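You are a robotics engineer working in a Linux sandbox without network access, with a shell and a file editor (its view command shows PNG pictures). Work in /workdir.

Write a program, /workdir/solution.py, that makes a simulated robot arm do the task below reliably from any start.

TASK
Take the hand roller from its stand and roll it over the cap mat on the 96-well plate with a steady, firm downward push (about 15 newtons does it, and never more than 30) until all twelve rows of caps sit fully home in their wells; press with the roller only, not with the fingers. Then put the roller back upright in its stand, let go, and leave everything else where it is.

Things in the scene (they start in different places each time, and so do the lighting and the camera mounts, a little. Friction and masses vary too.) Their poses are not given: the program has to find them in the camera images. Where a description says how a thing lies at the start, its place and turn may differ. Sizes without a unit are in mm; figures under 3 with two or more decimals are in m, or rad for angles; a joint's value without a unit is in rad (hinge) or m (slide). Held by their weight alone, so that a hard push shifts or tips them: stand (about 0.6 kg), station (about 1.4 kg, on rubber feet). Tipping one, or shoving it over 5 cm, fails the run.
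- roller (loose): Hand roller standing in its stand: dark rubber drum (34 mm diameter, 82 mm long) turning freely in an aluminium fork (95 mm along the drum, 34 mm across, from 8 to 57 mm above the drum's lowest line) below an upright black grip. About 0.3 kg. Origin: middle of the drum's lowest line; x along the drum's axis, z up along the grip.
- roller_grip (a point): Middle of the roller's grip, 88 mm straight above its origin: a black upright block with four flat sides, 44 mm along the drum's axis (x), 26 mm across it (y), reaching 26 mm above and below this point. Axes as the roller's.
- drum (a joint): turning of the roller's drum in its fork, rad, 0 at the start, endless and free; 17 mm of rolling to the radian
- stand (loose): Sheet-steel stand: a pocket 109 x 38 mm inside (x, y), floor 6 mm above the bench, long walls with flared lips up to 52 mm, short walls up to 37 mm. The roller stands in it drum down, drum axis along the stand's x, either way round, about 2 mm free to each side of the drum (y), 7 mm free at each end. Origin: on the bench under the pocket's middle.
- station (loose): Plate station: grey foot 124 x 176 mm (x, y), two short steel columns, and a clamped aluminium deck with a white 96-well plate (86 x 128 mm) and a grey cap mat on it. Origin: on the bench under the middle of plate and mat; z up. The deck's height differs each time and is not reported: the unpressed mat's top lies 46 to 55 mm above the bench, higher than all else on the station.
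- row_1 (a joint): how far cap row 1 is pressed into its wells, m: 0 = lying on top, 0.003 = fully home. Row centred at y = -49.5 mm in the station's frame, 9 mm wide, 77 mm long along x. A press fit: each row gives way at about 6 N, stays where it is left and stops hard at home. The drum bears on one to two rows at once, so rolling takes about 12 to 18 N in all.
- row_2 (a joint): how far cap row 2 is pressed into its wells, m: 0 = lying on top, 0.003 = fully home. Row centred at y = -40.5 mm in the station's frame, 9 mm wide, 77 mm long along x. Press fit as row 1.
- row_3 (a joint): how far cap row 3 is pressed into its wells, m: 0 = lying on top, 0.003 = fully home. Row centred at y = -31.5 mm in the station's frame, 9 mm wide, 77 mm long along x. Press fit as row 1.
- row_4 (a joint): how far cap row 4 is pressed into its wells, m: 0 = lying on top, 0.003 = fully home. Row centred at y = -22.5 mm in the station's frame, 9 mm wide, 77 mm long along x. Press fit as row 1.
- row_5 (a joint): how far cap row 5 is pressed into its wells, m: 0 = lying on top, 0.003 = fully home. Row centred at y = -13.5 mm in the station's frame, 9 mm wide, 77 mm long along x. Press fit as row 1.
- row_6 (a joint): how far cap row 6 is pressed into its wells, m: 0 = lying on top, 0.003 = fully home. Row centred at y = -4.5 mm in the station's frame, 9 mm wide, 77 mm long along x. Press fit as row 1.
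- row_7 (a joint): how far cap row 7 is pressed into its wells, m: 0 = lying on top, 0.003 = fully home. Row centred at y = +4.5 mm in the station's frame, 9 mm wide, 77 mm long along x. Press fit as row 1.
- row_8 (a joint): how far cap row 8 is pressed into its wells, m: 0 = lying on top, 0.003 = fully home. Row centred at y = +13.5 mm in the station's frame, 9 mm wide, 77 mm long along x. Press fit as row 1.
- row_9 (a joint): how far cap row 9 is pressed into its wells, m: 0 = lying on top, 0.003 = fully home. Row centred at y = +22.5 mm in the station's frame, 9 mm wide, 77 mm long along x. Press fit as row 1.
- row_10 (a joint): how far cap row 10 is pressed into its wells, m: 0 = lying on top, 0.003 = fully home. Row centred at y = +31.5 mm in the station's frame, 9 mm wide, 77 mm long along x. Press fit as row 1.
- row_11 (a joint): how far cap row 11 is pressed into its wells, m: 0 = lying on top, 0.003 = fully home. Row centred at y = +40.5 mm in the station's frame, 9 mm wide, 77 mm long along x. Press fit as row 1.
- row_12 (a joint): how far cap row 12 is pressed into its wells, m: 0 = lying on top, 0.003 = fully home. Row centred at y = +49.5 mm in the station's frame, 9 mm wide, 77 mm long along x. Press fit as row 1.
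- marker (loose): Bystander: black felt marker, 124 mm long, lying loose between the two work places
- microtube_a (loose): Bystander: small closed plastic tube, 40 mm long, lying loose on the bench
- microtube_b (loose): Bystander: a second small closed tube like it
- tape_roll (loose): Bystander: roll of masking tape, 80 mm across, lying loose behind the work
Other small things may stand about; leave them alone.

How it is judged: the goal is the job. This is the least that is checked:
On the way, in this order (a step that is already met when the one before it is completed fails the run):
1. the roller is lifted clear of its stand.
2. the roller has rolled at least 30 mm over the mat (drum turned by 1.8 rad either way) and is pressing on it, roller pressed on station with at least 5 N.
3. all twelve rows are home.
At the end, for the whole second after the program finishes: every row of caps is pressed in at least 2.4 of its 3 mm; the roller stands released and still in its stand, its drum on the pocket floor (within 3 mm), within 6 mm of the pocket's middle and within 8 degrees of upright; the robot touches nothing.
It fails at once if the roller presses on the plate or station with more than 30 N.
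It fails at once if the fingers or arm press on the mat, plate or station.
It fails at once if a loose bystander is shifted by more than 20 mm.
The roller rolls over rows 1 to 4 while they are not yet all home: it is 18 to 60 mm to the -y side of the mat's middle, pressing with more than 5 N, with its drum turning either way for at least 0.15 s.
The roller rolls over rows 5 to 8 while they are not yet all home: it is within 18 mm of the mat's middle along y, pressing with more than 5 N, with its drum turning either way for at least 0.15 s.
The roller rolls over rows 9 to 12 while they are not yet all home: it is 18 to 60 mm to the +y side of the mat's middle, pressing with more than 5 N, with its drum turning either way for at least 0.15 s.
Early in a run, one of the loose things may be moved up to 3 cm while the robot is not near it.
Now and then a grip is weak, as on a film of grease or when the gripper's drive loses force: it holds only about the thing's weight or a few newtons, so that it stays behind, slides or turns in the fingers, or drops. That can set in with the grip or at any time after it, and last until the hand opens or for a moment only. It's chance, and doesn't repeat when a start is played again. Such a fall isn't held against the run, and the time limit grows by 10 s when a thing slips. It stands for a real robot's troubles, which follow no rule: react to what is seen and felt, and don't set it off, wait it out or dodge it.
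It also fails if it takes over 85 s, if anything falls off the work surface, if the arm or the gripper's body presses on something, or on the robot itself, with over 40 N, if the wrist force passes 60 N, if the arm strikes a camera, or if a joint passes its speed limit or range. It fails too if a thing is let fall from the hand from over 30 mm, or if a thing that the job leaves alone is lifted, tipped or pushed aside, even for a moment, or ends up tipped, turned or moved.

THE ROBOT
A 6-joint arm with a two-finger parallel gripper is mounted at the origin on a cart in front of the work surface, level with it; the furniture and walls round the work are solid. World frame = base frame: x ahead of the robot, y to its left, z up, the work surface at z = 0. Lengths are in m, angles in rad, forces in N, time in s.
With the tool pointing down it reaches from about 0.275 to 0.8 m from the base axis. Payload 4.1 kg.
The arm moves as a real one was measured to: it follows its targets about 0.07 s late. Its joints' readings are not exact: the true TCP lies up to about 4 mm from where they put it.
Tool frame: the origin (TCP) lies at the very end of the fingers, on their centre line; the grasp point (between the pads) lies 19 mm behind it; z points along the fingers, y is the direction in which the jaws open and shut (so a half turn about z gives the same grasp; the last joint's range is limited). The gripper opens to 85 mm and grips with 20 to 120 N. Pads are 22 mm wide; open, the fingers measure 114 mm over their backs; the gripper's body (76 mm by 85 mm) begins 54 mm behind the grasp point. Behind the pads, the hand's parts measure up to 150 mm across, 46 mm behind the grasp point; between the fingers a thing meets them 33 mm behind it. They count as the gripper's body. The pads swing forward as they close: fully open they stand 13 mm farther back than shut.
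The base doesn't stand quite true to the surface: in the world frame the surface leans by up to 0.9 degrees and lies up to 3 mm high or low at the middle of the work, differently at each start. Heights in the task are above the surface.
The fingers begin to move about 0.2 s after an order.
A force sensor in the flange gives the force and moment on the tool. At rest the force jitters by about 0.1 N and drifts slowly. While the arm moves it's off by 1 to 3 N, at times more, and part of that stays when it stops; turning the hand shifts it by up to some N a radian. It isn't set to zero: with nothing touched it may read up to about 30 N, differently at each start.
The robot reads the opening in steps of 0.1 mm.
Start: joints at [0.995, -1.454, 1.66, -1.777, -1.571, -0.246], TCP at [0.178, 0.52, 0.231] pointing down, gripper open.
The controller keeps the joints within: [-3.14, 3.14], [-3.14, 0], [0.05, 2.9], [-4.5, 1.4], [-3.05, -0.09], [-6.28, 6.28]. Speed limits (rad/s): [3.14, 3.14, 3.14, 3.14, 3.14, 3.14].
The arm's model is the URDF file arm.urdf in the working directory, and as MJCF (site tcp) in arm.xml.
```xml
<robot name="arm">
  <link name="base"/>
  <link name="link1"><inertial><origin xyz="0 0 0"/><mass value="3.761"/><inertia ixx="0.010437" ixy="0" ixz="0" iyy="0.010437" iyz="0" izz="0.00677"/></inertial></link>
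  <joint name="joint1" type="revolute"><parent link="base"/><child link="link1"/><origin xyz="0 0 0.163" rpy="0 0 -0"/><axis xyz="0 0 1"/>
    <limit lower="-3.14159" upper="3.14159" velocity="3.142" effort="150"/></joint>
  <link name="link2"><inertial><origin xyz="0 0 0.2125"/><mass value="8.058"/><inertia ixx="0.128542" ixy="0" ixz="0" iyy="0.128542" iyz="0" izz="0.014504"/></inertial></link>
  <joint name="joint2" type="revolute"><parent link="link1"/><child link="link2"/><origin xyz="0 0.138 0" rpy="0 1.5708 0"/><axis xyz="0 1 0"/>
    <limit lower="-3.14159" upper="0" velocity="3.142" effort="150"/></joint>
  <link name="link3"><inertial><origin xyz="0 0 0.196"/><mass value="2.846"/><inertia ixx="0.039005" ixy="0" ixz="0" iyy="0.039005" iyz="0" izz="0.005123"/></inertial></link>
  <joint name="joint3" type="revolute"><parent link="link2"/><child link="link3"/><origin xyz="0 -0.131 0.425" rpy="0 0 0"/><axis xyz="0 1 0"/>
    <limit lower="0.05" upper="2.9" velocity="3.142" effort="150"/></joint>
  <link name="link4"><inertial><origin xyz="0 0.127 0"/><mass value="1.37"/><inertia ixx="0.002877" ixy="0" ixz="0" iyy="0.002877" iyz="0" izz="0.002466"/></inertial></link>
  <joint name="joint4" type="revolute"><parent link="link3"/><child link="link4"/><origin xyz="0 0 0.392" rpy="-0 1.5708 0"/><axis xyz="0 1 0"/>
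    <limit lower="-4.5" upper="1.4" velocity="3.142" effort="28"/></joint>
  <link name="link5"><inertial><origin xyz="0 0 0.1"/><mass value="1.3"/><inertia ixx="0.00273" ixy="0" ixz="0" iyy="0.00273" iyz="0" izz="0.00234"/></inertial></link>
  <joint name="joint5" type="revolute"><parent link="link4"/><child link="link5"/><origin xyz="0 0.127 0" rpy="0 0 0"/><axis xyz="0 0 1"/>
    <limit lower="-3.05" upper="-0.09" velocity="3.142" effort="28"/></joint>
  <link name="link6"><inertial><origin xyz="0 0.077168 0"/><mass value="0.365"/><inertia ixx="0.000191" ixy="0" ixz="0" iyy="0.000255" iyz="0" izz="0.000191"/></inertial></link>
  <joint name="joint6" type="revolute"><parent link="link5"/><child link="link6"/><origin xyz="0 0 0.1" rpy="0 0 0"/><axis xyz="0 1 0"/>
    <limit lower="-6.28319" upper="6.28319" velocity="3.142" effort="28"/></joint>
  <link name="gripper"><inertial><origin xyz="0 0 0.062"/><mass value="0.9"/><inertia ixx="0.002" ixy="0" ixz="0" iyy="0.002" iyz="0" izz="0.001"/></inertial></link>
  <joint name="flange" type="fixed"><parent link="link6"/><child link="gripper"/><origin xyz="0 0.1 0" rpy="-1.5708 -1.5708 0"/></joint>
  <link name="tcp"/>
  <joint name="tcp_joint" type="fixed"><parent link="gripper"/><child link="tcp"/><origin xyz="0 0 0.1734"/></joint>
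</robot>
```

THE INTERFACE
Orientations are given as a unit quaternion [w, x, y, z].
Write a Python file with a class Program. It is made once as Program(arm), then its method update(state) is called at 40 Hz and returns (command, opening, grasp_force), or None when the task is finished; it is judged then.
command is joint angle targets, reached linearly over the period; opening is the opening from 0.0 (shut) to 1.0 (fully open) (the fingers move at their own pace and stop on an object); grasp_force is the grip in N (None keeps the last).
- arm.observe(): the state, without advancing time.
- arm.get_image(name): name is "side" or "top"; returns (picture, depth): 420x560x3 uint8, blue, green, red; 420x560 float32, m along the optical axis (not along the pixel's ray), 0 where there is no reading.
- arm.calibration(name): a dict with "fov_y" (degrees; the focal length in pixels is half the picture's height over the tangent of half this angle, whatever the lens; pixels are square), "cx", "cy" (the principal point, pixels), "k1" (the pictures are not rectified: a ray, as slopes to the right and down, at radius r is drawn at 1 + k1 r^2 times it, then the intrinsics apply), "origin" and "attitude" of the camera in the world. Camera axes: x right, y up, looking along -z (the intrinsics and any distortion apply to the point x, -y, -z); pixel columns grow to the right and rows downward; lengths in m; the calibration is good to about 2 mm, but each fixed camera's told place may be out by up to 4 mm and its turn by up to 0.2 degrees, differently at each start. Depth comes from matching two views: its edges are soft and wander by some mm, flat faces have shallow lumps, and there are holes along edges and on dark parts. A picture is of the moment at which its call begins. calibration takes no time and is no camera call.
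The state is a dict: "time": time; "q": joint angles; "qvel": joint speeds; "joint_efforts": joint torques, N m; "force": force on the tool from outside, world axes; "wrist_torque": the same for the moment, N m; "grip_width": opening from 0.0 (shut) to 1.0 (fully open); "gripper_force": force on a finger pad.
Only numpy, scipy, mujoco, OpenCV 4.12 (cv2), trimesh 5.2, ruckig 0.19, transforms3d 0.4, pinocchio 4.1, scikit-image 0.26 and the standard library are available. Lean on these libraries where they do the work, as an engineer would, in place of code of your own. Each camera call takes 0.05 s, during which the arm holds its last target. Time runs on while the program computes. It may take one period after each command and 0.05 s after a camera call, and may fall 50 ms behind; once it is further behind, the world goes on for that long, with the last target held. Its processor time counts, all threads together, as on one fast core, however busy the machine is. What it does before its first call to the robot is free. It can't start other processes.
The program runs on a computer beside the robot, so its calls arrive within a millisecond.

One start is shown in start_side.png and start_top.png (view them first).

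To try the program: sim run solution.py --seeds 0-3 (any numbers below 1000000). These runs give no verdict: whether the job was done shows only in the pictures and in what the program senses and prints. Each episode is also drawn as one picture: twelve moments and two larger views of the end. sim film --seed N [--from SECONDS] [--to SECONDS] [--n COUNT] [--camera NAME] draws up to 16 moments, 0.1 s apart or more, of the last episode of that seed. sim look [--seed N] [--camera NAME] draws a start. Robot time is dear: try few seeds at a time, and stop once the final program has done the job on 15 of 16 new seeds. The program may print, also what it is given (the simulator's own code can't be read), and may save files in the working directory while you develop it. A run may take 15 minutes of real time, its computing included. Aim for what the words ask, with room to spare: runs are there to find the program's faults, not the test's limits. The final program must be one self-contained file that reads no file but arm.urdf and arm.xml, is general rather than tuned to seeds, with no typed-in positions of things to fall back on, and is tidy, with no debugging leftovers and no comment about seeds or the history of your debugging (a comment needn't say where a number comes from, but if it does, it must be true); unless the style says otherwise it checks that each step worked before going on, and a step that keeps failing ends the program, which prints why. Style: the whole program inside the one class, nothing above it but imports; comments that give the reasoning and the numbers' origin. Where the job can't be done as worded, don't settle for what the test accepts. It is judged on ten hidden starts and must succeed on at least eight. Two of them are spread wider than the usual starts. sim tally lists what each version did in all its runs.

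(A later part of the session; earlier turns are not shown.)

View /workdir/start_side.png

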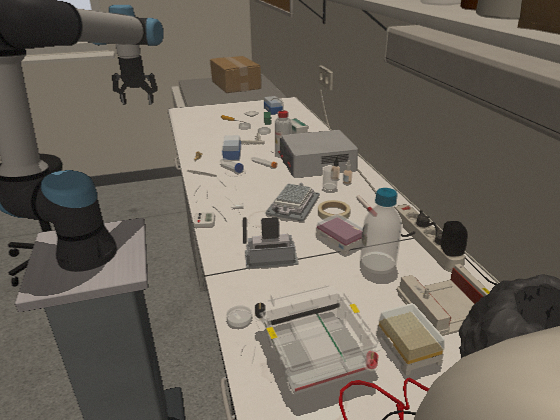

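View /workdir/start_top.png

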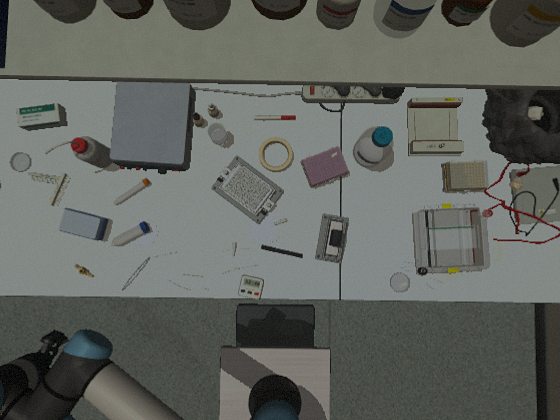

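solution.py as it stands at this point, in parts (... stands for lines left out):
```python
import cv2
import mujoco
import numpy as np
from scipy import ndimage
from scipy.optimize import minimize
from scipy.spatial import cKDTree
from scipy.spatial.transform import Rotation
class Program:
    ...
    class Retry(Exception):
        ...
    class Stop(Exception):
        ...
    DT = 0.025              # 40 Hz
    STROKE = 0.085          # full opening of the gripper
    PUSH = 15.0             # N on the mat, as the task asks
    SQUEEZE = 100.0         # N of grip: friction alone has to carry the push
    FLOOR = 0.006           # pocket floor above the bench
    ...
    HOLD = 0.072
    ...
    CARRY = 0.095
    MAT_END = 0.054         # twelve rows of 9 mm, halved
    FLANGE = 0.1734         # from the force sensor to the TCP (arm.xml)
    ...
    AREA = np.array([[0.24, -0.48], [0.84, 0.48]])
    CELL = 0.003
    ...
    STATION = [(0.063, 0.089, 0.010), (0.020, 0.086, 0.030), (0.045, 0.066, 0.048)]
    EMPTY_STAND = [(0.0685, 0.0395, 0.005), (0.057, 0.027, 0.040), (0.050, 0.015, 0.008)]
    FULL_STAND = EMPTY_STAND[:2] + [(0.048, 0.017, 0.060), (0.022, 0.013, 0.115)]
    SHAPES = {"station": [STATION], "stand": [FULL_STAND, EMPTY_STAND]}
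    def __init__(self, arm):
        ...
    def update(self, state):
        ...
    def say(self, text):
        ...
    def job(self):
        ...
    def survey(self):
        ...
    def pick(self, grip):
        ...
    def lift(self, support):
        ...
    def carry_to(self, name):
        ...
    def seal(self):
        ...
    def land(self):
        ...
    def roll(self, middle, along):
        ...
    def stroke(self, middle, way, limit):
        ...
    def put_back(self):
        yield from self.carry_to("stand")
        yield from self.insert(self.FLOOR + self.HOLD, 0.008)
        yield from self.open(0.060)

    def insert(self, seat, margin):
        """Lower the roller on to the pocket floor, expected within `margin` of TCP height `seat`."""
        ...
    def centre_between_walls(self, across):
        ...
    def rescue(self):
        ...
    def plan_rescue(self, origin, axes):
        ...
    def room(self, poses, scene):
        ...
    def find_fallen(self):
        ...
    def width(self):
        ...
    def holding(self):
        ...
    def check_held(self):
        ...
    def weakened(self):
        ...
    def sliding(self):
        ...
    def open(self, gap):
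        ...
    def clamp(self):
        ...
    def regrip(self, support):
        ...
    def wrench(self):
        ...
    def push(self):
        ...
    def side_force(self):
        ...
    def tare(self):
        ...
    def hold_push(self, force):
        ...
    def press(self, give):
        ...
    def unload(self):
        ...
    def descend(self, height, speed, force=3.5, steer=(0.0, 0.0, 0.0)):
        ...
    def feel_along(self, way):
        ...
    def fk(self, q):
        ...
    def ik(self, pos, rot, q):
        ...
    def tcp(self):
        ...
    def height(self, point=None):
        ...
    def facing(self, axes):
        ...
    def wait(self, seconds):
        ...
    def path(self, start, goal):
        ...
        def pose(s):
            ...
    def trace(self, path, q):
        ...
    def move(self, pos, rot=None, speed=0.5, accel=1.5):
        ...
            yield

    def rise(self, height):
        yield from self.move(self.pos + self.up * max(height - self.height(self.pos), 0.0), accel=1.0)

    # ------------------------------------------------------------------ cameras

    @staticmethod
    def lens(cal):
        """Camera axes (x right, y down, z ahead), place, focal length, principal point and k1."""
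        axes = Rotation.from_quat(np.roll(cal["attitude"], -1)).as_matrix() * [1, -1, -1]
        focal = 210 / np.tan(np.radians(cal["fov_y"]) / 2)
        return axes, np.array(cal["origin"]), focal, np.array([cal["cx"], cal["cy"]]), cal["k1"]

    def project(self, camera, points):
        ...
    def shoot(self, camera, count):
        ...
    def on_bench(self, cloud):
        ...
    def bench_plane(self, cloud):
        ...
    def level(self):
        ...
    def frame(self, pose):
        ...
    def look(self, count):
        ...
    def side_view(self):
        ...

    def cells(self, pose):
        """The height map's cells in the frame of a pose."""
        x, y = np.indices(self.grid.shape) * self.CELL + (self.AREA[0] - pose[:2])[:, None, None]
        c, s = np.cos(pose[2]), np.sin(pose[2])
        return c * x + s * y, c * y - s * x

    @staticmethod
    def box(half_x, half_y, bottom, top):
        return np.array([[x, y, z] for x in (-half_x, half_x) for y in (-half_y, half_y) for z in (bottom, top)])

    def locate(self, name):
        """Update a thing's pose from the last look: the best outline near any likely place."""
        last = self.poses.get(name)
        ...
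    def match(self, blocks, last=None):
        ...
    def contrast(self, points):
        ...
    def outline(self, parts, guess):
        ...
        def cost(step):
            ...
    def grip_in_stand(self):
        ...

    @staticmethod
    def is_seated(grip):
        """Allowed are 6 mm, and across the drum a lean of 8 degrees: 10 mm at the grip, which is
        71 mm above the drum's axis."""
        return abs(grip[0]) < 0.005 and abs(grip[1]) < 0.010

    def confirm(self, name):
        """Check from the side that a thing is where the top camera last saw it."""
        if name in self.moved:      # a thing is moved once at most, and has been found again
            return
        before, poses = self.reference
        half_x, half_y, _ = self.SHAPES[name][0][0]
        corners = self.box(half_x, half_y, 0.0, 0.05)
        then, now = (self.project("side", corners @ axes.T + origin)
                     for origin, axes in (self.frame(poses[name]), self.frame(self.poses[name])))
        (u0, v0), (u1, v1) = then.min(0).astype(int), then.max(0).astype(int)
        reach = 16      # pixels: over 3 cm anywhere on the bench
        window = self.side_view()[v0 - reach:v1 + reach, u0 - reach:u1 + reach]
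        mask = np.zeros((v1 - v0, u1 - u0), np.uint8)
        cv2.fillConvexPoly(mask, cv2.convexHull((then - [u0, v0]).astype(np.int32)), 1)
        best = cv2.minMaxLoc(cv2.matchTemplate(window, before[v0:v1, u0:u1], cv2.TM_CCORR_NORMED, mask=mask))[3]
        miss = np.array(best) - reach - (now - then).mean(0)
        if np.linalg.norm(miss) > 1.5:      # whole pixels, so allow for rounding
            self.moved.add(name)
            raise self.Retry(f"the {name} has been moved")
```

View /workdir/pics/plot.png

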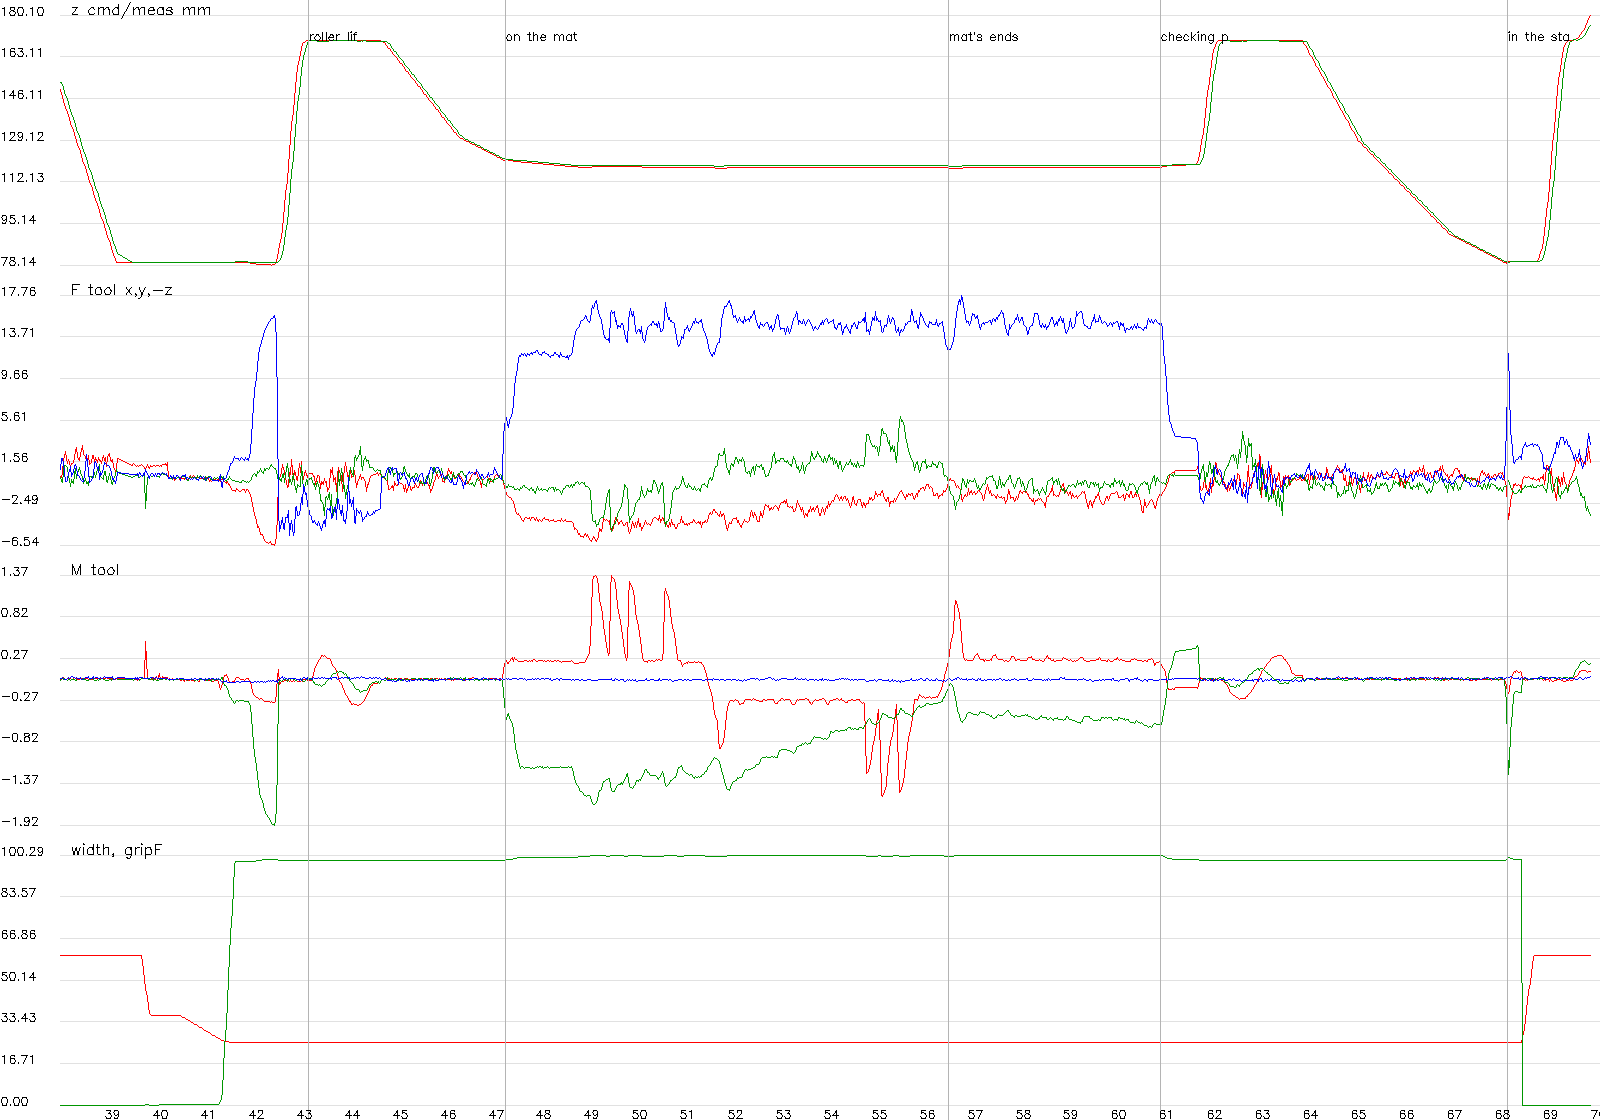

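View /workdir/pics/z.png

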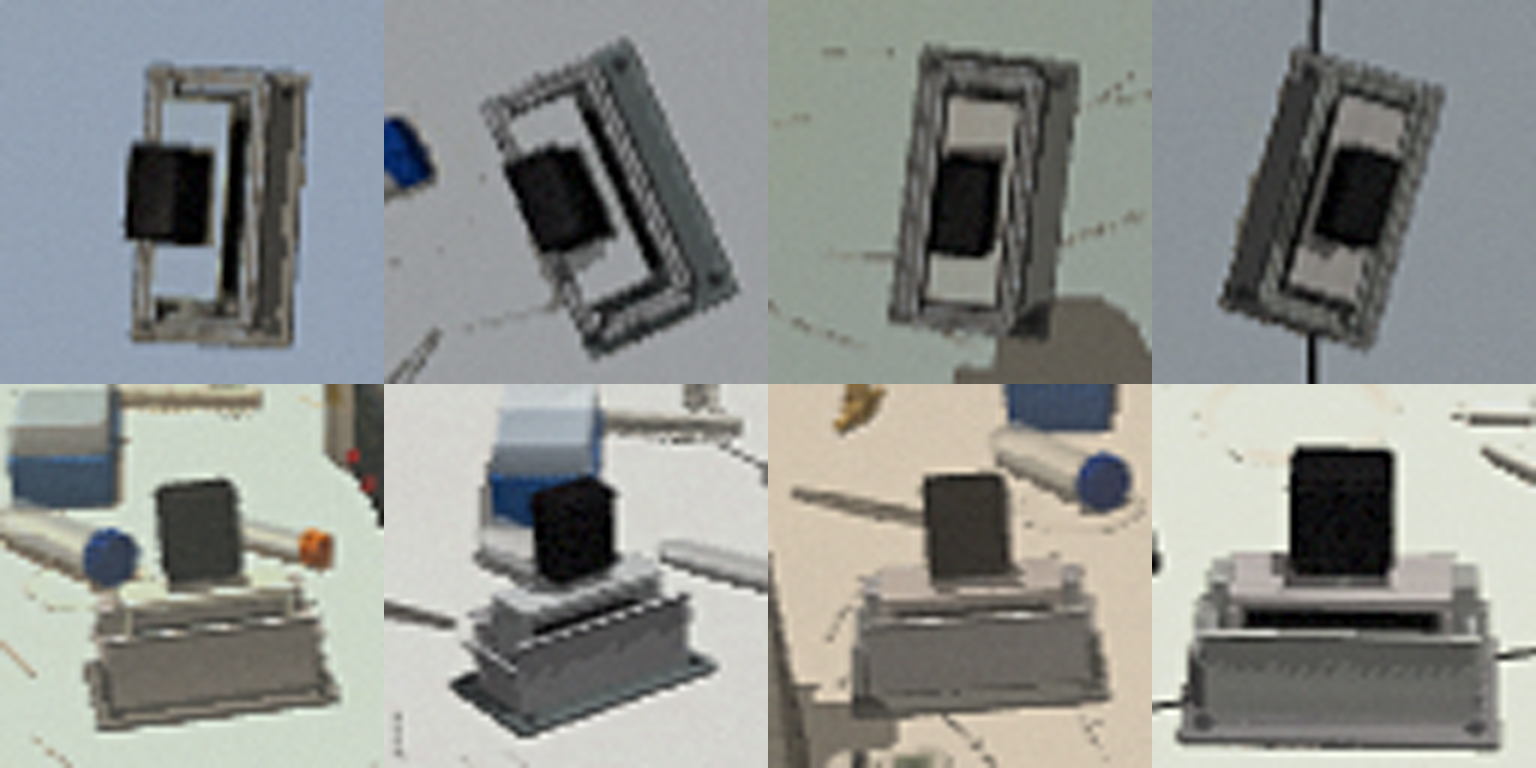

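```bash
cd /workdir; python3 - <<'E'
s=open('solution.py').read()
def rep(a,b,new):
    global s
    i=s.index(a);j=s.index(b,i) if b else len(s); s=s[:i]+new+s[j:]
def sub(a,b):
    global s
    assert s.count(a)==1,(a,s.count(a)); s=s.replace(a,b)
sub('''        yield from self.insert(self.FLOOR + self.HOLD, 0.008)
        yield from self.open(0.060)''','''        yield from self.insert(self.FLOOR + self.HOLD, 0.008)
        # Ease the fingers off, so that they steady the roller instead of flicking it over.
        for self.gap in np.linspace(0.022, 0.032, 32):
            yield
        yield from self.open(0.060)''')
rep("    @staticmethod\n    def is_seated","    def confirm",'''    def is_seated(self, grip):
        """Allowed are 6 mm, and across the drum a lean of 8 degrees: 10 mm at the grip, which is
        71 mm above the drum's axis, less the drum's 2 mm of play. While there is time to set it
        down again (under 20 s of the 85), more margin is asked for."""
        limits = (0.004, 0.006) if self.state["time"] < 60.0 else (0.006, 0.008)
        return (np.abs(grip) < limits).all()

''')
open('solution.py','w').write(s)
E
cat solution.py | head -420
```

```bash
cd /workdir; tail -n +421 solution.py; awk 'length>120{print FILENAME": "FNR": "length}' solution.py
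```

```text
import cv2
import mujoco
import numpy as np
from scipy import ndimage
from scipy.optimize import minimize
from scipy.spatial import cKDTree
from scipy.spatial.transform import Rotation


class Program:
    """Seal the cap mat with the hand roller, then put the roller back in its stand.

    The top camera finds stand and station: depth for the rough place, dark outlines for the
    fine one. The side camera confirms that they are still there once the hand hides them from
    above. Everything in contact is done by feel. The job is one generator; each `yield` is one
    control period, in which the arm is sent to (self.pos, self.rot).
    """

    class Retry(Exception):
        """A step went wrong in a way that a fresh look can put right."""

    class Stop(Exception):
        """The job cannot be finished."""

    DT = 0.025              # 40 Hz
    STROKE = 0.085          # full opening of the gripper
    PUSH = 15.0             # N on the mat, as the task asks
    SQUEEZE = 100.0         # N of grip: friction alone has to carry the push
    FLOOR = 0.006           # pocket floor above the bench
    # TCP above the drum's lowest line: grip middle (88) less the grasp point's setback (19),
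    # plus 3 mm so that height errors don't bring the finger links down on the grip's top.
    HOLD = 0.072
    # Drum above the bench in transit: clears the mat (55) even after sliding 40 mm in the fingers.
    CARRY = 0.095
    MAT_END = 0.054         # twelve rows of 9 mm, halved
    FLANGE = 0.1734         # from the force sensor to the TCP (arm.xml)

    # Height map: the bench within reach, in cells of about one top-camera pixel.
    AREA = np.array([[0.24, -0.48], [0.84, 0.48]])
    CELL = 0.003
    # Shapes as stacked blocks (half x, half y, top). The first is the dark base plate.
    # Sizes that the task does not give (base plates' thickness, the stand's base and lips,
    # the deck's clamps) were read off the camera pictures.
    STATION = [(0.063, 0.089, 0.010), (0.020, 0.086, 0.030), (0.045, 0.066, 0.048)]
    EMPTY_STAND = [(0.0685, 0.0395, 0.005), (0.057, 0.027, 0.040), (0.050, 0.015, 0.008)]
    FULL_STAND = EMPTY_STAND[:2] + [(0.048, 0.017, 0.060), (0.022, 0.013, 0.115)]
    SHAPES = {"station": [STATION], "stand": [FULL_STAND, EMPTY_STAND]}

    def __init__(self, arm):
        cv2.setNumThreads(1)
        self.model = mujoco.MjModel.from_xml_path("arm.xml")
        self.data = mujoco.MjData(self.model)
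        self.arm = arm
        self.lenses = {name: self.lens(arm.calibration(name)) for name in ("top", "side")}
        self.state = arm.observe()
        self.q = np.array(self.state["q"])
        self.pos, self.rot = self.fk(self.q)
        self.gap = self.STROKE              # commanded opening
        self.zero = np.zeros(6)             # force sensor's reading with nothing touched
        self.drum = np.array([0.0, 0.0, self.HOLD])     # the held drum in the tool's frame
        self.pad_force = 0.0                # of the present grip when it was fresh
        self.floor = 0.0                    # TCP height below which the grip must be sliding
        self.bench = self.up = None         # a point of the bench, and its normal
        self.picture = self.grid = None     # the last look from above
        self.clear_map = None               # height map from before any fall
        self.reference = None               # side picture, and the poses when it was taken
        self.poses = {}                     # name -> (x, y, yaw), as the top camera has it
        self.moved = set()                  # names of things seen to have been moved
        self.mat_top = None
        self.offset = np.zeros(3)           # from the camera's idea of a place to the arm's
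        self.sealed = False
        self.script = self.job()

    def update(self, state):
        self.state = state
        try:
            next(self.script)
        except StopIteration:
            return None
        except self.Stop as why:
            self.say(f"stopped: {why}")
            return None
        self.q = self.ik(self.pos, self.rot, self.q)
        return self.q, self.gap / self.STROKE, self.SQUEEZE

    def say(self, text):
        print(f"{self.state['time']:5.1f} s  {text}")

    # ------------------------------------------------------------------ the job

    def job(self):
        self.level()
        self.look(1)
        self.poses["stand"] = self.match(self.FULL_STAND)
        for _ in range(8):
            try:
                yield from self.survey()
                if not self.holding():
                    grip = self.grip_in_stand()
                    if grip is None:
                        yield from self.rescue()
                        continue
                    if self.sealed and self.is_seated(grip):
                        self.say(f"done: mat sealed, roller in its stand, grip {(1000 * grip).round(1)} mm off centre")
                        return
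                    self.clear_map = self.grid
                    yield from self.pick(grip)
                if not self.sealed:
                    yield from self.seal()
                yield from self.put_back()
            except self.Retry as why:
                self.say(f"{why}: looking again")
        raise self.Stop("too many attempts have failed")

    def survey(self):
        """Draw the hand in towards the base, where it hides nothing, and look with both cameras."""
        yield from self.rise(self.CARRY + self.HOLD)
        bearing = self.poses["stand"][:2] / np.linalg.norm(self.poses["stand"][:2])
        # 0.29 m is just outside the arm's inner reach of 0.275.
        yield from self.move(np.r_[0.29 * bearing, 0.20], self.facing(self.frame(self.poses["stand"])[1]), speed=0.7)
        self.look(2)
        side = self.side_view()
        self.locate("station")
        self.locate("stand")
        self.reference = side, dict(self.poses)

    def pick(self, grip):
        """Take the roller from its stand; `grip` is where the grip was seen in the stand's frame."""
        origin, axes = self.frame(self.poses["stand"])
        origin = origin + axes[:, 0] * grip[0]
        self.gap = 0.060    # 17 mm to spare on either side of the grip
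        yield from self.move(origin + self.up * 0.150, self.facing(axes))
        yield from self.tare()
        self.confirm("stand")
        if (yield from self.descend(self.FLOOR + self.HOLD, 0.06, force=6.0)):
            raise self.Retry("the fingers met something on the way to the grip")
        if not self.sealed:
            # The last chance of a clear view of the station before the hand is over it.
            self.look(2)
            self.locate("station")
        yield from self.clamp()
        # Centring on the grip has shown how far camera and arm disagree across the drum.
        self.offset = axes[:, 1] * ((self.pos - origin) @ axes[:, 1])
        for _ in range(3):
            # Try the working push on the pocket floor, where a weak grip can do no harm.
            if (yield from self.press(give=0.0)):
                yield from self.lift(self.FLOOR)
                self.say("roller lifted")
                return
            yield from self.regrip(self.FLOOR)
        raise self.Stop("no grip that carries the push")

    def lift(self, support):
        """Raise the roller to carrying height. If the grip gives out, set it straight back down."""
        for _ in range(3):
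            for _ in self.rise(self.CARRY + self.HOLD):
                if self.weakened():
                    break
                yield
            else:
                return
            yield from self.descend(support + self.HOLD, 0.03, force=5.0)
            yield from self.regrip(support)
        raise self.Stop("no grip that carries the roller")

    def carry_to(self, name):
        origin, axes = self.frame(self.poses[name])
        yield from self.move(origin + self.offset + self.up * (self.CARRY + self.HOLD), self.facing(axes))
        yield from self.tare()
        self.check_held()

    def seal(self):
        yield from self.carry_to("station")
        self.confirm("station")
        # Rolling ends on the side away from the stand, where the arm doesn't hide it from above.
        middle, along = self.pos, self.rot[:, 1]
        along = along * np.sign(along[:2] @ (middle[:2] - self.poses["stand"][:2]))
        support = self.mat_top - 0.002      # rows may be anywhere in their 3 mm of travel
        for _ in range(4):
            if (yield from self.land()) and (yield from self.roll(middle, along)):
                break
            yield from self.unload()
            yield from self.move(self.pos + along * ((middle - self.pos) @ along), speed=0.08)
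            yield from self.regrip(support)
            yield from self.rise(self.mat_top + self.HOLD + 0.003)
            yield from self.tare()
        else:
            raise self.Stop("the roller keeps sliding in the fingers")
        self.sealed = True
        yield from self.unload()
        before = self.poses["stand"]
        self.look(2)
        self.locate("stand")
        # A shift of a few mm is the grip's own nudge, and where the roller came out is still right.
        if np.linalg.norm((self.poses["stand"] - before)[:2]) < 0.005:
            self.poses["stand"] = before
        yield from self.lift(support)

    def land(self):
        """Set the drum on the middle of the mat and build up the push. False if the grip slid."""
        expected = self.mat_top + self.HOLD
        touched = yield from self.descend(expected + 0.008, 0.025)
        if not (touched or (yield from self.descend(expected - 0.020, 0.010))):
            raise self.Retry("no mat where it was seen")
        self.say(f"on the mat, {1000 * (self.height() - expected):+.1f} mm from the height expected")
        # Depth and arm agree to about 3 mm; much more means the roller slid on the way here.
        return abs(self.height() - expected) < 0.007 and (yield from self.press(give=0.003))

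    def roll(self, middle, along):
        """Roll to both ends, then back until no row gives way any more. False if the grip slid."""
        ends = []
        for way in (along, -along):
            # The ends are felt for; 12 mm covers the cameras' and the arm's errors together.
            result = yield from self.stroke(middle, way, self.MAT_END + 0.012)
            if result is None:
                return False
            ends.append(result[0])
        self.say(f"mat's ends felt at {1000 * ends[0]:.1f} and {-1000 * ends[1]:.1f} mm")
        if abs(sum(ends) - 2 * self.MAT_END) > 0.008:
            raise self.Retry("the length rolled is not that of the mat")
        middle = middle + along * (ends[0] - ends[1]) / 2
        for way in (along, -along, along):
            # Far enough to be on the last row, whose inner edge is 9 mm from the end.
            result = yield from self.stroke(middle, way, self.MAT_END - 0.005)
            if result is None:
                return False
            self.say(f"checking pass: largest bump {result[1]:.2f} N")
            # A row standing h proud meets the drum (radius R) at a slope of sqrt(2h/R) and gives
            # way at 6 N, so that 0.3 mm, half of what is allowed, is felt as 1.1 N of drag.
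            if result[1] < 1.1:
                return True
        raise self.Stop("some rows will not stay home")

    def stroke(self, middle, way, limit):
        """Roll under the working push to `limit` past the middle, or to the mat's end.

        Returns (where it stopped, largest bump in the drag), or None if the grip slid.
        """
        start, speed, drags = (self.pos - middle) @ way, 0.0, []
        while (self.pos - middle) @ way < limit:
            self.check_held()
            at = (self.tcp() - middle) @ way
            if self.sliding():
                return None
            drag = -self.side_force() @ way
            if at > start + 0.008:
                drags.append(drag)
                # Past the last row the drum runs downhill and pulls instead of dragging:
                # 15 N on a radius of 17 mm turn 1 N of drag into 1 N of pull in about 2 mm.
                if at > self.MAT_END - 0.012 and drag < -1.0:
                    at -= 0.002
                    break
            speed = min(speed + 0.1 * self.DT, 0.025 if at < self.MAT_END - 0.008 else 0.012)
            self.pos = self.pos + way * speed * self.DT
            self.hold_push(self.PUSH)
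            yield
        return at, max(drags) - np.median(drags)

    def put_back(self):
        yield from self.carry_to("stand")
        yield from self.insert(self.FLOOR + self.HOLD, 0.008)
        # Ease the fingers off, so that they steady the roller instead of flicking it over.
        for self.gap in np.linspace(0.022, 0.032, 32):
            yield
        yield from self.open(0.060)

    def insert(self, seat, margin):
        """Lower the roller on to the pocket floor, expected within `margin` of TCP height `seat`."""
        length, across, _ = self.frame(self.poses["stand"])[1].T
        # With 7 mm free at each end, steps of 9 mm along the drum cannot skip the pocket.
        shifts = [self.pos + length * shift for shift in (0.009, -0.009, 0.018, -0.018)]
        highest, centred = -np.inf, False
        for _ in range(8):
            # Briskly down to the lips (46 mm over the floor), gently between them, slowly on to the floor.
            for above, speed in ((0.048, 0.035), (margin + 0.002, 0.020), (-margin - 0.007, 0.010)):
                if (yield from self.descend(seat + above, speed, force=4.0, steer=across)):
                    break
            else:
                raise self.Retry("no pocket floor where the stand was seen")
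            short = self.height() - seat
            self.say(f"in the stand, {1000 * short:+.1f} mm from the height expected")
            if short < margin:
                yield from self.unload()
                return
            highest = max(highest, self.height())
            yield from self.rise(highest + 0.003)
            if not centred:
                # A few mm off, the fork's corner sticks on a lip instead of sliding in.
                yield from self.centre_between_walls(across)
                centred = True
            elif shifts:
                # Either it sits on a short wall, or it has slid down in the fingers and is home.
                way = length * ((shifts.pop(0) - self.pos) @ length)
                if (yield from self.feel_along(way)):
                    # Only from inside can it meet a wall: back to the middle and set it down.
                    yield from self.move(self.pos - 0.007 * way / np.linalg.norm(way))
                    seat = self.height() - 0.003
            else:
                break
        raise self.Stop("the roller will not go into its stand")

    def centre_between_walls(self, across):
        """Feel for the wall on either side, up to 20 mm away, and stop halfway between them."""
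        start, walls = self.pos, []
        for side in (across, -across):
            yield from self.feel_along(start + 0.020 * side - self.pos)
            walls.append(self.pos)
        yield from self.move(np.mean(walls, 0))

    # ------------------------------------------------------------------ a fallen roller

    def rescue(self):
        """Stand a fallen roller in its pocket again. Its grip lies flat, so the hand takes it
        across the 44 mm width, leaning one way to pick it up and the other way to set it down."""
        lying = self.find_fallen()
        self.say(f"the roller lies at {lying[0].round(3)}")
        take, between, place, self.drum = self.plan_rescue(*lying)
        self.gap = 0.070    # 13 mm to spare on either side
        yield from self.move(np.r_[take[0][:2], 0.20], take[1])
        yield from self.move(take[0] + self.up * 0.045)
        yield from self.tare()
        yield from self.descend(self.height(take[0]), 0.03)
        if self.height() > self.height(take[0]) + 0.008:
            raise self.Retry("the fingers met something on the way to the fallen roller")
        # The pads swing forward as they close: keep them off whatever they may have touched.
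        yield from self.rise(self.height() + 0.004 * (self.push() > 2.5))
        for self.gap in np.r_[np.linspace(0.070, 0.038, 24), np.zeros(16)]:
            yield
        if abs(self.width() - 0.044) > 0.007:
            yield from self.open(0.070)
            raise self.Retry("the fingers did not close flat on the fallen roller")
        yield from self.rise(0.20)
        self.check_held()
        yield from self.move(*between)
        yield from self.move(place[0] + self.up * 0.12, place[1])
        yield from self.move(place[0] + self.up * 0.065)    # drum 19 mm above the lips
        yield from self.tare()
        yield from self.insert(self.height(place[0]), 0.014)
        yield from self.open(0.070)
        yield from self.move(self.pos - self.rot[:, 2] * 0.05)

    def plan_rescue(self, origin, axes):
        """Tool poses (take, between, place) that keep the arm clearest of everything seen, and
        the drum's place in the tool's frame."""
        # The arm itself, drawn in, is the only tall thing within 0.4 m of the base.
        cloud = np.r_[self.shoot("top", 1)[1], self.shoot("side", 1)[1]]
        scene = cKDTree(cloud[(np.hypot(*cloud[:, :2].T) > 0.40) | (cloud[:, 2] < 0.10)][::3])
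        stand, stand_axes = self.frame(self.poses["stand"])
        pocket = stand + self.offset + self.up * self.FLOOR
        # Fingertips just above the grip's mid-plane and below its middle: the pads lie on the
        # grip and their lowest corner stays about 9 mm above its underside.
        tip = np.array([0.0, 0.002, 0.082])
        plans = []
        for lean in np.radians([45, 55, 65, 35, 80]):   # between the tool's axis and the grip's
            z = np.array([0.0, -np.sin(lean), -np.cos(lean)])
            y = np.array([1.0, 0.0, 0.0]) * np.sign(axes[:, 0] @ self.rot[:, 1])
            hold = np.c_[np.cross(y, z), y, z]
            take = origin + axes @ tip, axes @ hold
            jaws = self.frame(np.r_[0.0, 0.0, np.arctan2(take[1][1, 1], take[1][0, 1])])[1][:, 0]
            between = np.array([0.45, 0.0, 0.22]), np.c_[np.cross(self.up, jaws), jaws, -self.up]
            for upright in (stand_axes, stand_axes * [-1, -1, 1]):
                place = pocket + upright @ tip, upright @ hold
                room = self.room([take, between, place], scene)
                plans.append((min(room, 0.03), -len(plans), take, between, place, -tip @ hold))
        best = max(plans, key=lambda plan: plan[:2])
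        if best[0] < 0.0:
            raise self.Stop("the fallen roller lies where the hand cannot get at it")
        return best[2:]

    def room(self, poses, scene):
        """Least distance from hand and wrist to the scene in a series of poses; -1 if out of range."""
        # Balls (x, y, z, radius) in the tool's frame round the finger links, body and flange.
        hand = np.array([[0, 0.055, -0.065, 0.02], [0, -0.055, -0.065, 0.02], [0, 0, -0.10, 0.045],
                         [0, 0, -0.15, 0.045], [0, 0, -0.21, 0.045]])
        low, high = self.model.jnt_range.T
        least, start, q = np.inf, (self.pos, self.rot), self.q
        for pose in poses:
            joints = self.trace(self.path(start, pose), q)
            start, q = pose, joints[-1]
            if (joints < low + 0.15).any() or (joints > high - 0.15).any() or np.abs(self.fk(q)[0] - pose[0]).max() > 1e-4:
                return -1.0
            wrist = [self.data.body(link).xpos for link in ("link4", "link5", "link6")]
            centres = np.r_[hand[:, :3] @ pose[1].T + pose[0], wrist]
            distances = scene.query(centres, 5)[0][:, -1]   # the fifth nearest: single points may be strays
            least = min(least, (distances - np.r_[hand[:, 3], 0.075, 0.075, 0.06]).min())
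        return least

    def find_fallen(self):
        """Origin and axes (y upwards) of the roller on its side: a dark T that wasn't there before."""
        if self.clear_map is None:
            raise self.Retry("no roller is seen in the stand")
        places = np.c_[np.indices(self.grid.shape).reshape(2, -1).T * self.CELL + self.AREA[0], self.grid.ravel()]
        shade = ndimage.map_coordinates(self.picture, self.project("top", places).T[::-1], order=1)
        # Drum and grip show at under half the bench's brightness.
        marks = ((shade.reshape(self.grid.shape) < 0.55) & (self.grid > self.clear_map + 0.012)).astype(np.float32)
        reach, found = 45, []
        a, b = np.mgrid[-reach:reach + 1, -reach:reach + 1] * self.CELL
        for yaw in np.radians(np.arange(0, 360, 10)):
            x, z = np.abs(a * np.cos(yaw) + b * np.sin(yaw)), a * np.sin(yaw) - b * np.cos(yaw)
            dark = ((x < 0.041) & (z > 0) & (z < 0.034)) | ((x < 0.022) & (z > 0.062) & (z < 0.114))
            around = (x < 0.055) & (z > -0.012) & (z < 0.126)
            score = cv2.matchTemplate(np.pad(marks, reach), (2.0 * dark - around).astype(np.float32), cv2.TM_CCORR)
            cell = np.unravel_index(score.argmax(), score.shape)
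            found.append((score[cell] / dark.sum(), *(self.AREA[0] + np.array(cell) * self.CELL), yaw))
        score, *pose = max(found)
        if score < 0.35:
            raise self.Retry("the roller is neither in its stand nor to be seen on its side")
        rim = np.linspace(0, 2 * np.pi, 16, endpoint=False)
        drum = np.array([[end, 0.017 * np.cos(t), 0.017 * (1 + np.sin(t))] for end in (-0.041, 0.041) for t in rim])
        pose = np.array(pose)
        for _ in range(2):
            # It may be propped on something: fit a plane under the tops of drum and grip. The
            # grip's is 13 mm above the mid-plane, the drum's about 15 once the depth has blurred it.
            x, y = self.cells(pose)
            on_drum = (np.abs(x) < 0.030) & (np.abs(y + 0.017) < 0.006)
            on_top = on_drum | ((np.abs(x) < 0.013) & (np.abs(y + 0.088) < 0.016))
            middle = (self.grid - np.where(on_drum, 0.015, 0.013))[on_top]
            rows = np.c_[x[on_top], y[on_top], np.ones(len(middle))]
            roll, pitch, height = np.linalg.lstsq(rows, middle, rcond=None)[0]
            tilt = Rotation.from_euler("xyz", [np.pi / 2 + np.arctan(pitch), -np.arctan(roll), 0.0]).as_matrix()
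```

```text
            parts = [part @ tilt.T + [0, 0, height] for part in (drum, self.box(0.022, 0.013, 0.062, 0.114))]
            pose, contrast = self.outline(parts, pose)
        if contrast < 0.35:
            raise self.Retry("the fallen roller cannot be made out")
        origin, axes = self.frame(pose)
        return origin + self.up * height, axes @ tilt

    # ------------------------------------------------------------------ hand and touch

    def width(self):
        return self.state["grip_width"] * self.STROKE

    def holding(self):
        """Shut on the grip's 26 mm side."""
        return self.gap == 0.0 and abs(self.width() - 0.026) < 0.007

    def check_held(self):
        if self.width() < 0.018:
            raise self.Retry("the roller has left the fingers")

    def weakened(self):
        """In a sound grip the pad force stays within 2 % below its first value."""
        return self.state["gripper_force"] < 0.95 * self.pad_force

    def sliding(self):
        return self.weakened() or self.height() < self.floor

    def open(self, gap):
        self.gap = gap
        yield from self.wait(0.5)   # 0.2 s before the fingers start, the rest to get there

    def clamp(self):
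        """Close slowly, giving way to whichever finger touches first, so the stand isn't shoved."""
        if self.gap > 0.036:
            yield from self.open(0.036)
        yield from self.tare()
        self.drum = np.array([0.0, 0.0, self.HOLD])
        for self.gap in np.r_[np.linspace(0.036, 0.022, 50), np.zeros(16)]:
            across = self.rot[:, 1]
            self.pos = self.pos + across * np.clip(0.004 * self.side_force() @ across, -0.012, 0.012) * self.DT
            yield
        if not self.holding():
            yield from self.open(0.060)
            raise self.Retry("the fingers did not close flat on the grip")
        self.pad_force = self.state["gripper_force"]

    def regrip(self, support):
        """Take a new grip on the roller where it stands. Fingers 5 mm clear keep it from toppling."""
        self.say("the grip has given way: taking hold again")
        yield from self.unload()
        yield from self.open(0.036)
        yield from self.rise(support + self.HOLD)
        yield from self.tare()
        if (yield from self.descend(support + self.HOLD, 0.025)):
            yield from self.rise(self.height() + 0.012)     # the hand met the roller: too deep to close
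        yield from self.clamp()

    def wrench(self):
        return np.r_[self.state["force"], self.state["wrist_torque"]] - self.zero

    def push(self):
        return self.wrench()[:3] @ self.up

    def side_force(self):
        """Sideways force on the drum, from the wrist moment, which is far quieter than the force."""
        lever = self.rot @ (self.drum + [0.0, 0.0, self.FLANGE])
        return np.cross(self.up, self.wrench()[3:] - np.cross(lever, self.push() * self.up)) / -(lever @ self.up)

    def tare(self):
        """Zero the sensor at rest; every move leaves it with a new offset."""
        yield from self.wait(0.15)
        readings = []
        for _ in range(5):
            readings.append(self.wrench())
            yield
        self.zero = self.zero + np.mean(readings, 0)

    def hold_push(self, force):
        """One step of force control. The arm measures about 12 N/mm in contact, so 0.4 mm/s per
        newton gives a loop of 5 rad/s, well damped with the arm's 0.07 s of lag."""
        self.pos = self.pos + self.up * np.clip(0.0004 * (self.push() - force), -0.004, 0.010) * self.DT

    def press(self, give):
        """Build up the working push on a support that can `give`. False if the grip slides."""
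        self.floor, steady = self.height() - give - 0.002, 0
        for _ in range(round(6.0 / self.DT)):
            if self.sliding():
                return False
            steady = steady + 1 if self.push() > self.PUSH - 0.5 else 0
            if steady == 6:
                return True
            self.hold_push(self.PUSH + 1.5)     # aiming high ends the approach in finite time
            yield
        return False

    def unload(self):
        """Ease off until the roller just rests on its support."""
        for _ in range(round(1.0 / self.DT)):
            if self.push() < 4.0:
                break
            self.hold_push(1.0)
            yield

    def descend(self, height, speed, force=3.5, steer=(0.0, 0.0, 0.0)):
        """Lower the TCP to `height` above the bench. True if something is touched on the way.

        A sideways push on the drum along `steer` slows the hand and makes it give way.
        """
        felt = 0
        while self.height(self.pos) > height:
            self.check_held()
            felt = felt + 1 if self.push() > force else 0
            if felt == 2:   # a single reading may be noise
                self.pos = self.pos + self.up * (self.height() - self.height(self.pos))
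                return True
            side = self.side_force() @ steer
            side -= np.clip(side, -0.5, 0.5)
            down = speed * max(1.0 - abs(side) / 2.0, 0.2)
            self.pos = self.pos + (np.multiply(steer, np.clip(0.003 * side, -0.02, 0.02)) - self.up * down) * self.DT
            yield
        return False

    def feel_along(self, way):
        """Shift the drum sideways by `way` at 10 mm/s. True if a wall stops it."""
        steps = int(np.linalg.norm(way) / 0.010 / self.DT) + 1
        for _ in range(steps):
            if self.side_force() @ way < -1.2 * np.linalg.norm(way):     # too little to shift the stand
                return True
            self.pos = self.pos + way / steps
            yield
        return False

    # ------------------------------------------------------------------ arm

    def fk(self, q):
        self.data.qpos[:] = q
        mujoco.mj_kinematics(self.model, self.data)
        site = self.data.site("tcp")
        return site.xpos.copy(), site.xmat.reshape(3, 3).copy()

    def ik(self, pos, rot, q):
        """Damped Newton steps from the joint angles q."""
        jac = np.zeros((6, 6))
        for _ in range(20):
            p, r = self.fk(q)
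            error = np.r_[pos - p, Rotation.from_matrix(rot @ r.T).as_rotvec()]
            if np.abs(error).max() < 1e-6:
                break
            mujoco.mj_comPos(self.model, self.data)
            mujoco.mj_jacSite(self.model, self.data, jac[:3], jac[3:], self.model.site("tcp").id)
            q = q + jac.T @ np.linalg.solve(jac @ jac.T + 1e-6 * np.eye(6), error)
        return q

    def tcp(self):
        return self.fk(self.state["q"])[0]

    def height(self, point=None):
        """Height of a point, by default the measured TCP, above the bench."""
        return ((self.tcp() if point is None else point) - self.bench) @ self.up

    def facing(self, axes):
        """Tool axes for an upright roller along axes' x: of the two ways round, the nearer."""
        down = axes * [1, -1, -1]
        return down if down[:, 0] @ self.rot[:, 0] > 0 else down * [-1, -1, 1]

    def wait(self, seconds):
        for _ in range(round(seconds / self.DT)):
            yield

    def path(self, start, goal):
        """Pose as a function of progress (0 to 1). It swings round the base, where a straight
        line might cut inside the arm's reach."""
        ends = np.array([[np.hypot(*p[:2]), np.arctan2(p[1], p[0]), p[2]] for p in (start[0], goal[0])])
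        turn = Rotation.from_matrix(goal[1] @ start[1].T).as_rotvec()

        def pose(s):
            radius, bearing, z = ends[0] + s * (ends[1] - ends[0])
            return (np.array([radius * np.cos(bearing), radius * np.sin(bearing), z]),
                    Rotation.from_rotvec(s * turn).as_matrix() @ start[1])
        return pose

    def trace(self, path, q):
        """Joint angles at eleven points along a path."""
        joints = [q]
        for s in np.linspace(0.1, 1.0, 10):
            joints.append(self.ik(*path(s), joints[-1]))
        return np.array(joints)

    def move(self, pos, rot=None, speed=0.5, accel=1.5):
        """Minimum-jerk move; 1.875 and 5.77 are that profile's peak speed and acceleration."""
        path = self.path((self.pos, self.rot), (pos, self.rot if rot is None else rot))
        length = np.linalg.norm(pos - self.pos)
        sweep = 10 * np.abs(np.diff(self.trace(path, self.q), axis=0)).max()
        # Joints are kept to 2 of their 3.14 rad/s, and to 6 rad/s^2.
        seconds = max(1.875 * max(length / speed, sweep / 2.0), np.sqrt(5.77 * max(length / accel, sweep / 6.0)))
        for t in np.linspace(0.0, 1.0, int(seconds / self.DT) + 2)[1:]:
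            self.pos, self.rot = path(t ** 3 * (10 - 15 * t + 6 * t * t))
            yield

    def rise(self, height):
        yield from self.move(self.pos + self.up * max(height - self.height(self.pos), 0.0), accel=1.0)

    # ------------------------------------------------------------------ cameras

    @staticmethod
    def lens(cal):
        """Camera axes (x right, y down, z ahead), place, focal length, principal point and k1."""
        axes = Rotation.from_quat(np.roll(cal["attitude"], -1)).as_matrix() * [1, -1, -1]
        focal = 210 / np.tan(np.radians(cal["fov_y"]) / 2)
        return axes, np.array(cal["origin"]), focal, np.array([cal["cx"], cal["cy"]]), cal["k1"]

    def project(self, camera, points):
        axes, origin, focal, centre, k1 = self.lenses[camera]
        local = (points - origin) @ axes
        ray = local[:, :2] / local[:, 2:]
        return ray * (1 + k1 * (ray ** 2).sum(1, keepdims=True)) * focal + centre

    def shoot(self, camera, count):
        """Mean of several shots: a grey picture and the depth points in the world."""
        pictures, depths = map(np.array, zip(*[self.arm.get_image(camera) for _ in range(count)]))
        seen = (depths > 0).sum(0)
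        v, u = np.nonzero(seen)
        axes, origin, focal, centre, k1 = self.lenses[camera]
        ray = (np.c_[u, v] - centre) / focal
        ray /= 1 + k1 * (ray ** 2).sum(1, keepdims=True)
        cloud = (np.c_[ray, np.ones(len(ray))] * (depths.sum(0)[v, u] / seen[v, u])[:, None]) @ axes.T + origin
        return pictures.mean((0, 3), dtype=np.float32), cloud

    def on_bench(self, cloud):
        """The points over the working area, without the floor and the arm."""
        inside = ((cloud[:, :2] > self.AREA[0]) & (cloud[:, :2] < self.AREA[1])).all(1)
        return cloud[inside & (cloud[:, 2] > -0.04) & (cloud[:, 2] < 0.15)]

    def bench_plane(self, cloud):
        """(slope x, slope y, height at the middle), shedding the clutter step by step."""
        rows = np.c_[cloud[:, :2] - self.AREA.mean(0), np.ones(len(cloud))]
        plane = np.array([0.0, 0.0, np.median(cloud[:, 2])])
        for tolerance in (0.012, 0.008, 0.005, 0.004, 0.004):
            near = np.abs(rows @ plane - cloud[:, 2]) < tolerance
            plane = np.linalg.lstsq(rows[near], cloud[near, 2], rcond=None)[0]
        return plane

    def level(self):
        """Measure the bench's lean. Its height is taken as zero: that is good to 3 mm, whereas
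        the depth pictures put it up to 10 mm off."""
        slope = np.mean([self.bench_plane(self.on_bench(self.shoot(camera, 1)[1]))[:2] for camera in self.lenses], 0)
        self.up = np.r_[-slope, 1.0] / np.linalg.norm(np.r_[-slope, 1.0])
        self.bench = np.r_[self.AREA.mean(0), 0.0]

    def frame(self, pose):
        """Origin and axes of something standing on the bench at (x, y, yaw)."""
        slope = -self.up[:2] / self.up[2]
        heading = np.array([np.cos(pose[2]), np.sin(pose[2])])
        x = np.r_[heading, slope @ heading]
        x /= np.linalg.norm(x)
        return np.r_[pose[:2], slope @ (pose[:2] - self.bench[:2])], np.array([x, np.cross(self.up, x), self.up]).T

    def look(self, count):
        """From above: a grey picture, scaled to the bench's brightness, and a map of heights."""
        picture, cloud = self.shoot("top", count)
        cloud = self.on_bench(cloud)
        plane = self.bench_plane(cloud)
        heights = cloud[:, 2] - (cloud[:, :2] - self.AREA.mean(0)) @ plane[:2] - plane[2]
        u, v = self.project("top", cloud[np.abs(heights) < 0.004]).round().astype(int).T
        grid = np.full(np.round((self.AREA[1] - self.AREA[0]) / self.CELL).astype(int) + 1, -1, np.float32)
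        np.maximum.at(grid, tuple(np.round((cloud[:, :2] - self.AREA[0]) / self.CELL).astype(int).T), heights)
        nearest = ndimage.distance_transform_edt(grid < -0.5, return_distances=False, return_indices=True)
        self.picture, self.grid = picture / np.median(picture[v, u]), grid[tuple(nearest)]

    def side_view(self):
        """Fine detail only, in log brightness, which the arm's shadow hardly changes."""
        picture = np.log(self.arm.get_image("side")[0].mean(2, dtype=np.float32) + 20)
        return cv2.GaussianBlur(picture, (0, 0), 0.8) - cv2.GaussianBlur(picture, (0, 0), 3.0)

    def cells(self, pose):
        """The height map's cells in the frame of a pose."""
        x, y = np.indices(self.grid.shape) * self.CELL + (self.AREA[0] - pose[:2])[:, None, None]
        c, s = np.cos(pose[2]), np.sin(pose[2])
        return c * x + s * y, c * y - s * x

    @staticmethod
    def box(half_x, half_y, bottom, top):
        return np.array([[x, y, z] for x in (-half_x, half_x) for y in (-half_y, half_y) for z in (bottom, top)])

    def locate(self, name):
        """Update a thing's pose from the last look: the best outline near any likely place."""
        last = self.poses.get(name)
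        guesses = [self.match(blocks, last) for blocks in self.SHAPES[name]] + ([] if last is None else [last])
        half_x, half_y, top = self.SHAPES[name][0][0]
        base = self.box(half_x, half_y, 0.0, top)
        pose, contrast = max((self.outline([base], guess) for guess in guesses), key=lambda fit: fit[1])
        if contrast < 0.35:     # true outlines score 0.5 to 0.9
            raise self.Retry(f"the {name} cannot be made out")
        if last is None or np.linalg.norm((pose - last)[:2]) > 0.002:
            self.say(f"{name} at {pose.round(3)}")
        self.poses[name] = pose
        if name == "station":
            x, y = self.cells(pose)
            self.mat_top = np.clip(np.median(self.grid[(np.abs(x) < 0.028) & (np.abs(y) < 0.044)]), 0.044, 0.055)

    def match(self, blocks, last=None):
        """Rough pose of a block shape in the height map: anywhere, or near where it last was."""
        reach = 40      # cells: holds the largest shape at any turn
        a, b = np.mgrid[-reach:reach + 1, -reach:reach + 1] * self.CELL
        corner, yaws = np.zeros(2, int), np.radians(np.arange(-90, 90, 9))
        grid = np.pad(self.grid, reach)
        if last is not None:
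            spread = 15     # cells: a thing may have been moved by 3 cm
            corner = np.maximum(np.round((last[:2] - self.AREA[0]) / self.CELL).astype(int) - spread, 0)
            size = 2 * (reach + spread) + 1
            grid = grid[corner[0]:corner[0] + size, corner[1]:corner[1] + size]
            yaws = last[2] + np.radians(np.arange(-18, 19, 6))
        found = []
        for yaw in yaws:
            x, y = np.abs(a * np.cos(yaw) + b * np.sin(yaw)), np.abs(b * np.cos(yaw) - a * np.sin(yaw))
            shape = np.zeros(x.shape, np.float32)
            for half_x, half_y, top in blocks:
                shape[(x < half_x) & (y < half_y)] = top
            mask = ((x < blocks[0][0] + 0.008) & (y < blocks[0][1] + 0.008)).astype(np.float32)
            cost = cv2.matchTemplate(grid, cv2.GaussianBlur(shape, (0, 0), 1.2), cv2.TM_SQDIFF, mask=mask)
            cell = np.unravel_index(cost.argmin(), cost.shape)
            found.append((cost[cell] / mask.sum(), *(self.AREA[0] + (corner + cell) * self.CELL), yaw))
        return np.array(min(found)[1:])

    def contrast(self, points):
        """How much darker (-1 to 1) the top picture is just inside the points' outline than outside."""
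        hull = cv2.convexHull(self.project("top", points).astype(np.float32))[:, 0].astype(float)
        sides = np.roll(hull, -1, 0) - hull
        lengths = np.hypot(*sides.T)
        starts = np.r_[0, np.cumsum(lengths)]
        t = (np.arange(160) + 0.5) / 160 * starts[-1]
        k = np.searchsorted(starts, t) - 1
        along = sides[k] / lengths[k, None]
        at, out = hull[k] + along * (t - starts[k])[:, None], 0.8 * along[:, ::-1] * [1, -1]
        outer, inner = ndimage.map_coordinates(self.picture, np.r_[at + out, at - out].T[::-1], order=1).reshape(2, -1)
        return np.tanh((outer - inner) / 0.3).mean()    # saturates, so no one strong edge rules

    def outline(self, parts, guess):
        """Fit the outlines of dark convex parts. Depth edges wander; those in the picture don't."""
        unit = np.array([0.001, 0.001, 0.015])      # each moves the outline by about 1 mm

        def cost(step):
            origin, axes = self.frame(guess + step * unit)
            return -sum(self.contrast(corners @ axes.T + origin) for corners in parts) / len(parts)

        first = min(np.mgrid[-9:10:3, -9:10:3, -9:10:3].reshape(3, -1).T, key=cost)
        simplex = np.r_[[first], first + np.eye(3)]
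        fit = minimize(cost, first, method="Nelder-Mead", options=dict(initial_simplex=simplex, xatol=0.05, fatol=1e-3))
        return guess + fit.x * unit, -fit.fun

    def grip_in_stand(self):
        """Place of the roller's grip in the stand's frame, or None if the roller isn't standing there."""
        stand = self.poses["stand"]
        x, y = self.cells(stand)
        if np.percentile(self.grid[(np.abs(x) < 0.025) & (np.abs(y) < 0.025)], 90) < 0.085:
            return None
        pose, contrast = self.outline([self.box(0.022, 0.013, self.FLOOR + 0.062, self.FLOOR + 0.114)], stand)
        grip = (pose - stand)[:2] @ self.frame(stand)[1][:2, :2]
        return grip if contrast > 0.5 else None

    def is_seated(self, grip):
        """Allowed are 6 mm, and across the drum a lean of 8 degrees: 10 mm at the grip, which is
        71 mm above the drum's axis, less the drum's 2 mm of play. While there is time to set it
        down again (under 20 s of the 85), more margin is asked for."""
        limits = (0.004, 0.006) if self.state["time"] < 60.0 else (0.006, 0.008)
        return (np.abs(grip) < limits).all()

    def confirm(self, name):
        """Check from the side that a thing is where the top camera last saw it."""
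        if name in self.moved:      # a thing is moved once at most, and has been found again
            return
        before, poses = self.reference
        half_x, half_y, _ = self.SHAPES[name][0][0]
        corners = self.box(half_x, half_y, 0.0, 0.05)
        then, now = (self.project("side", corners @ axes.T + origin)
                     for origin, axes in (self.frame(poses[name]), self.frame(self.poses[name])))
        (u0, v0), (u1, v1) = then.min(0).astype(int), then.max(0).astype(int)
        reach = 16      # pixels: over 3 cm anywhere on the bench
        window = self.side_view()[v0 - reach:v1 + reach, u0 - reach:u1 + reach]
        mask = np.zeros((v1 - v0, u1 - u0), np.uint8)
        cv2.fillConvexPoly(mask, cv2.convexHull((then - [u0, v0]).astype(np.int32)), 1)
        best = cv2.minMaxLoc(cv2.matchTemplate(window, before[v0:v1, u0:u1], cv2.TM_CCORR_NORMED, mask=mask))[3]
        miss = np.array(best) - reach - (now - then).mean(0)
        if np.linalg.norm(miss) > 1.5:      # whole pixels, so allow for rounding
            self.moved.add(name)
            raise self.Retry(f"the {name} has been moved")
solution.py: 380: 123
```

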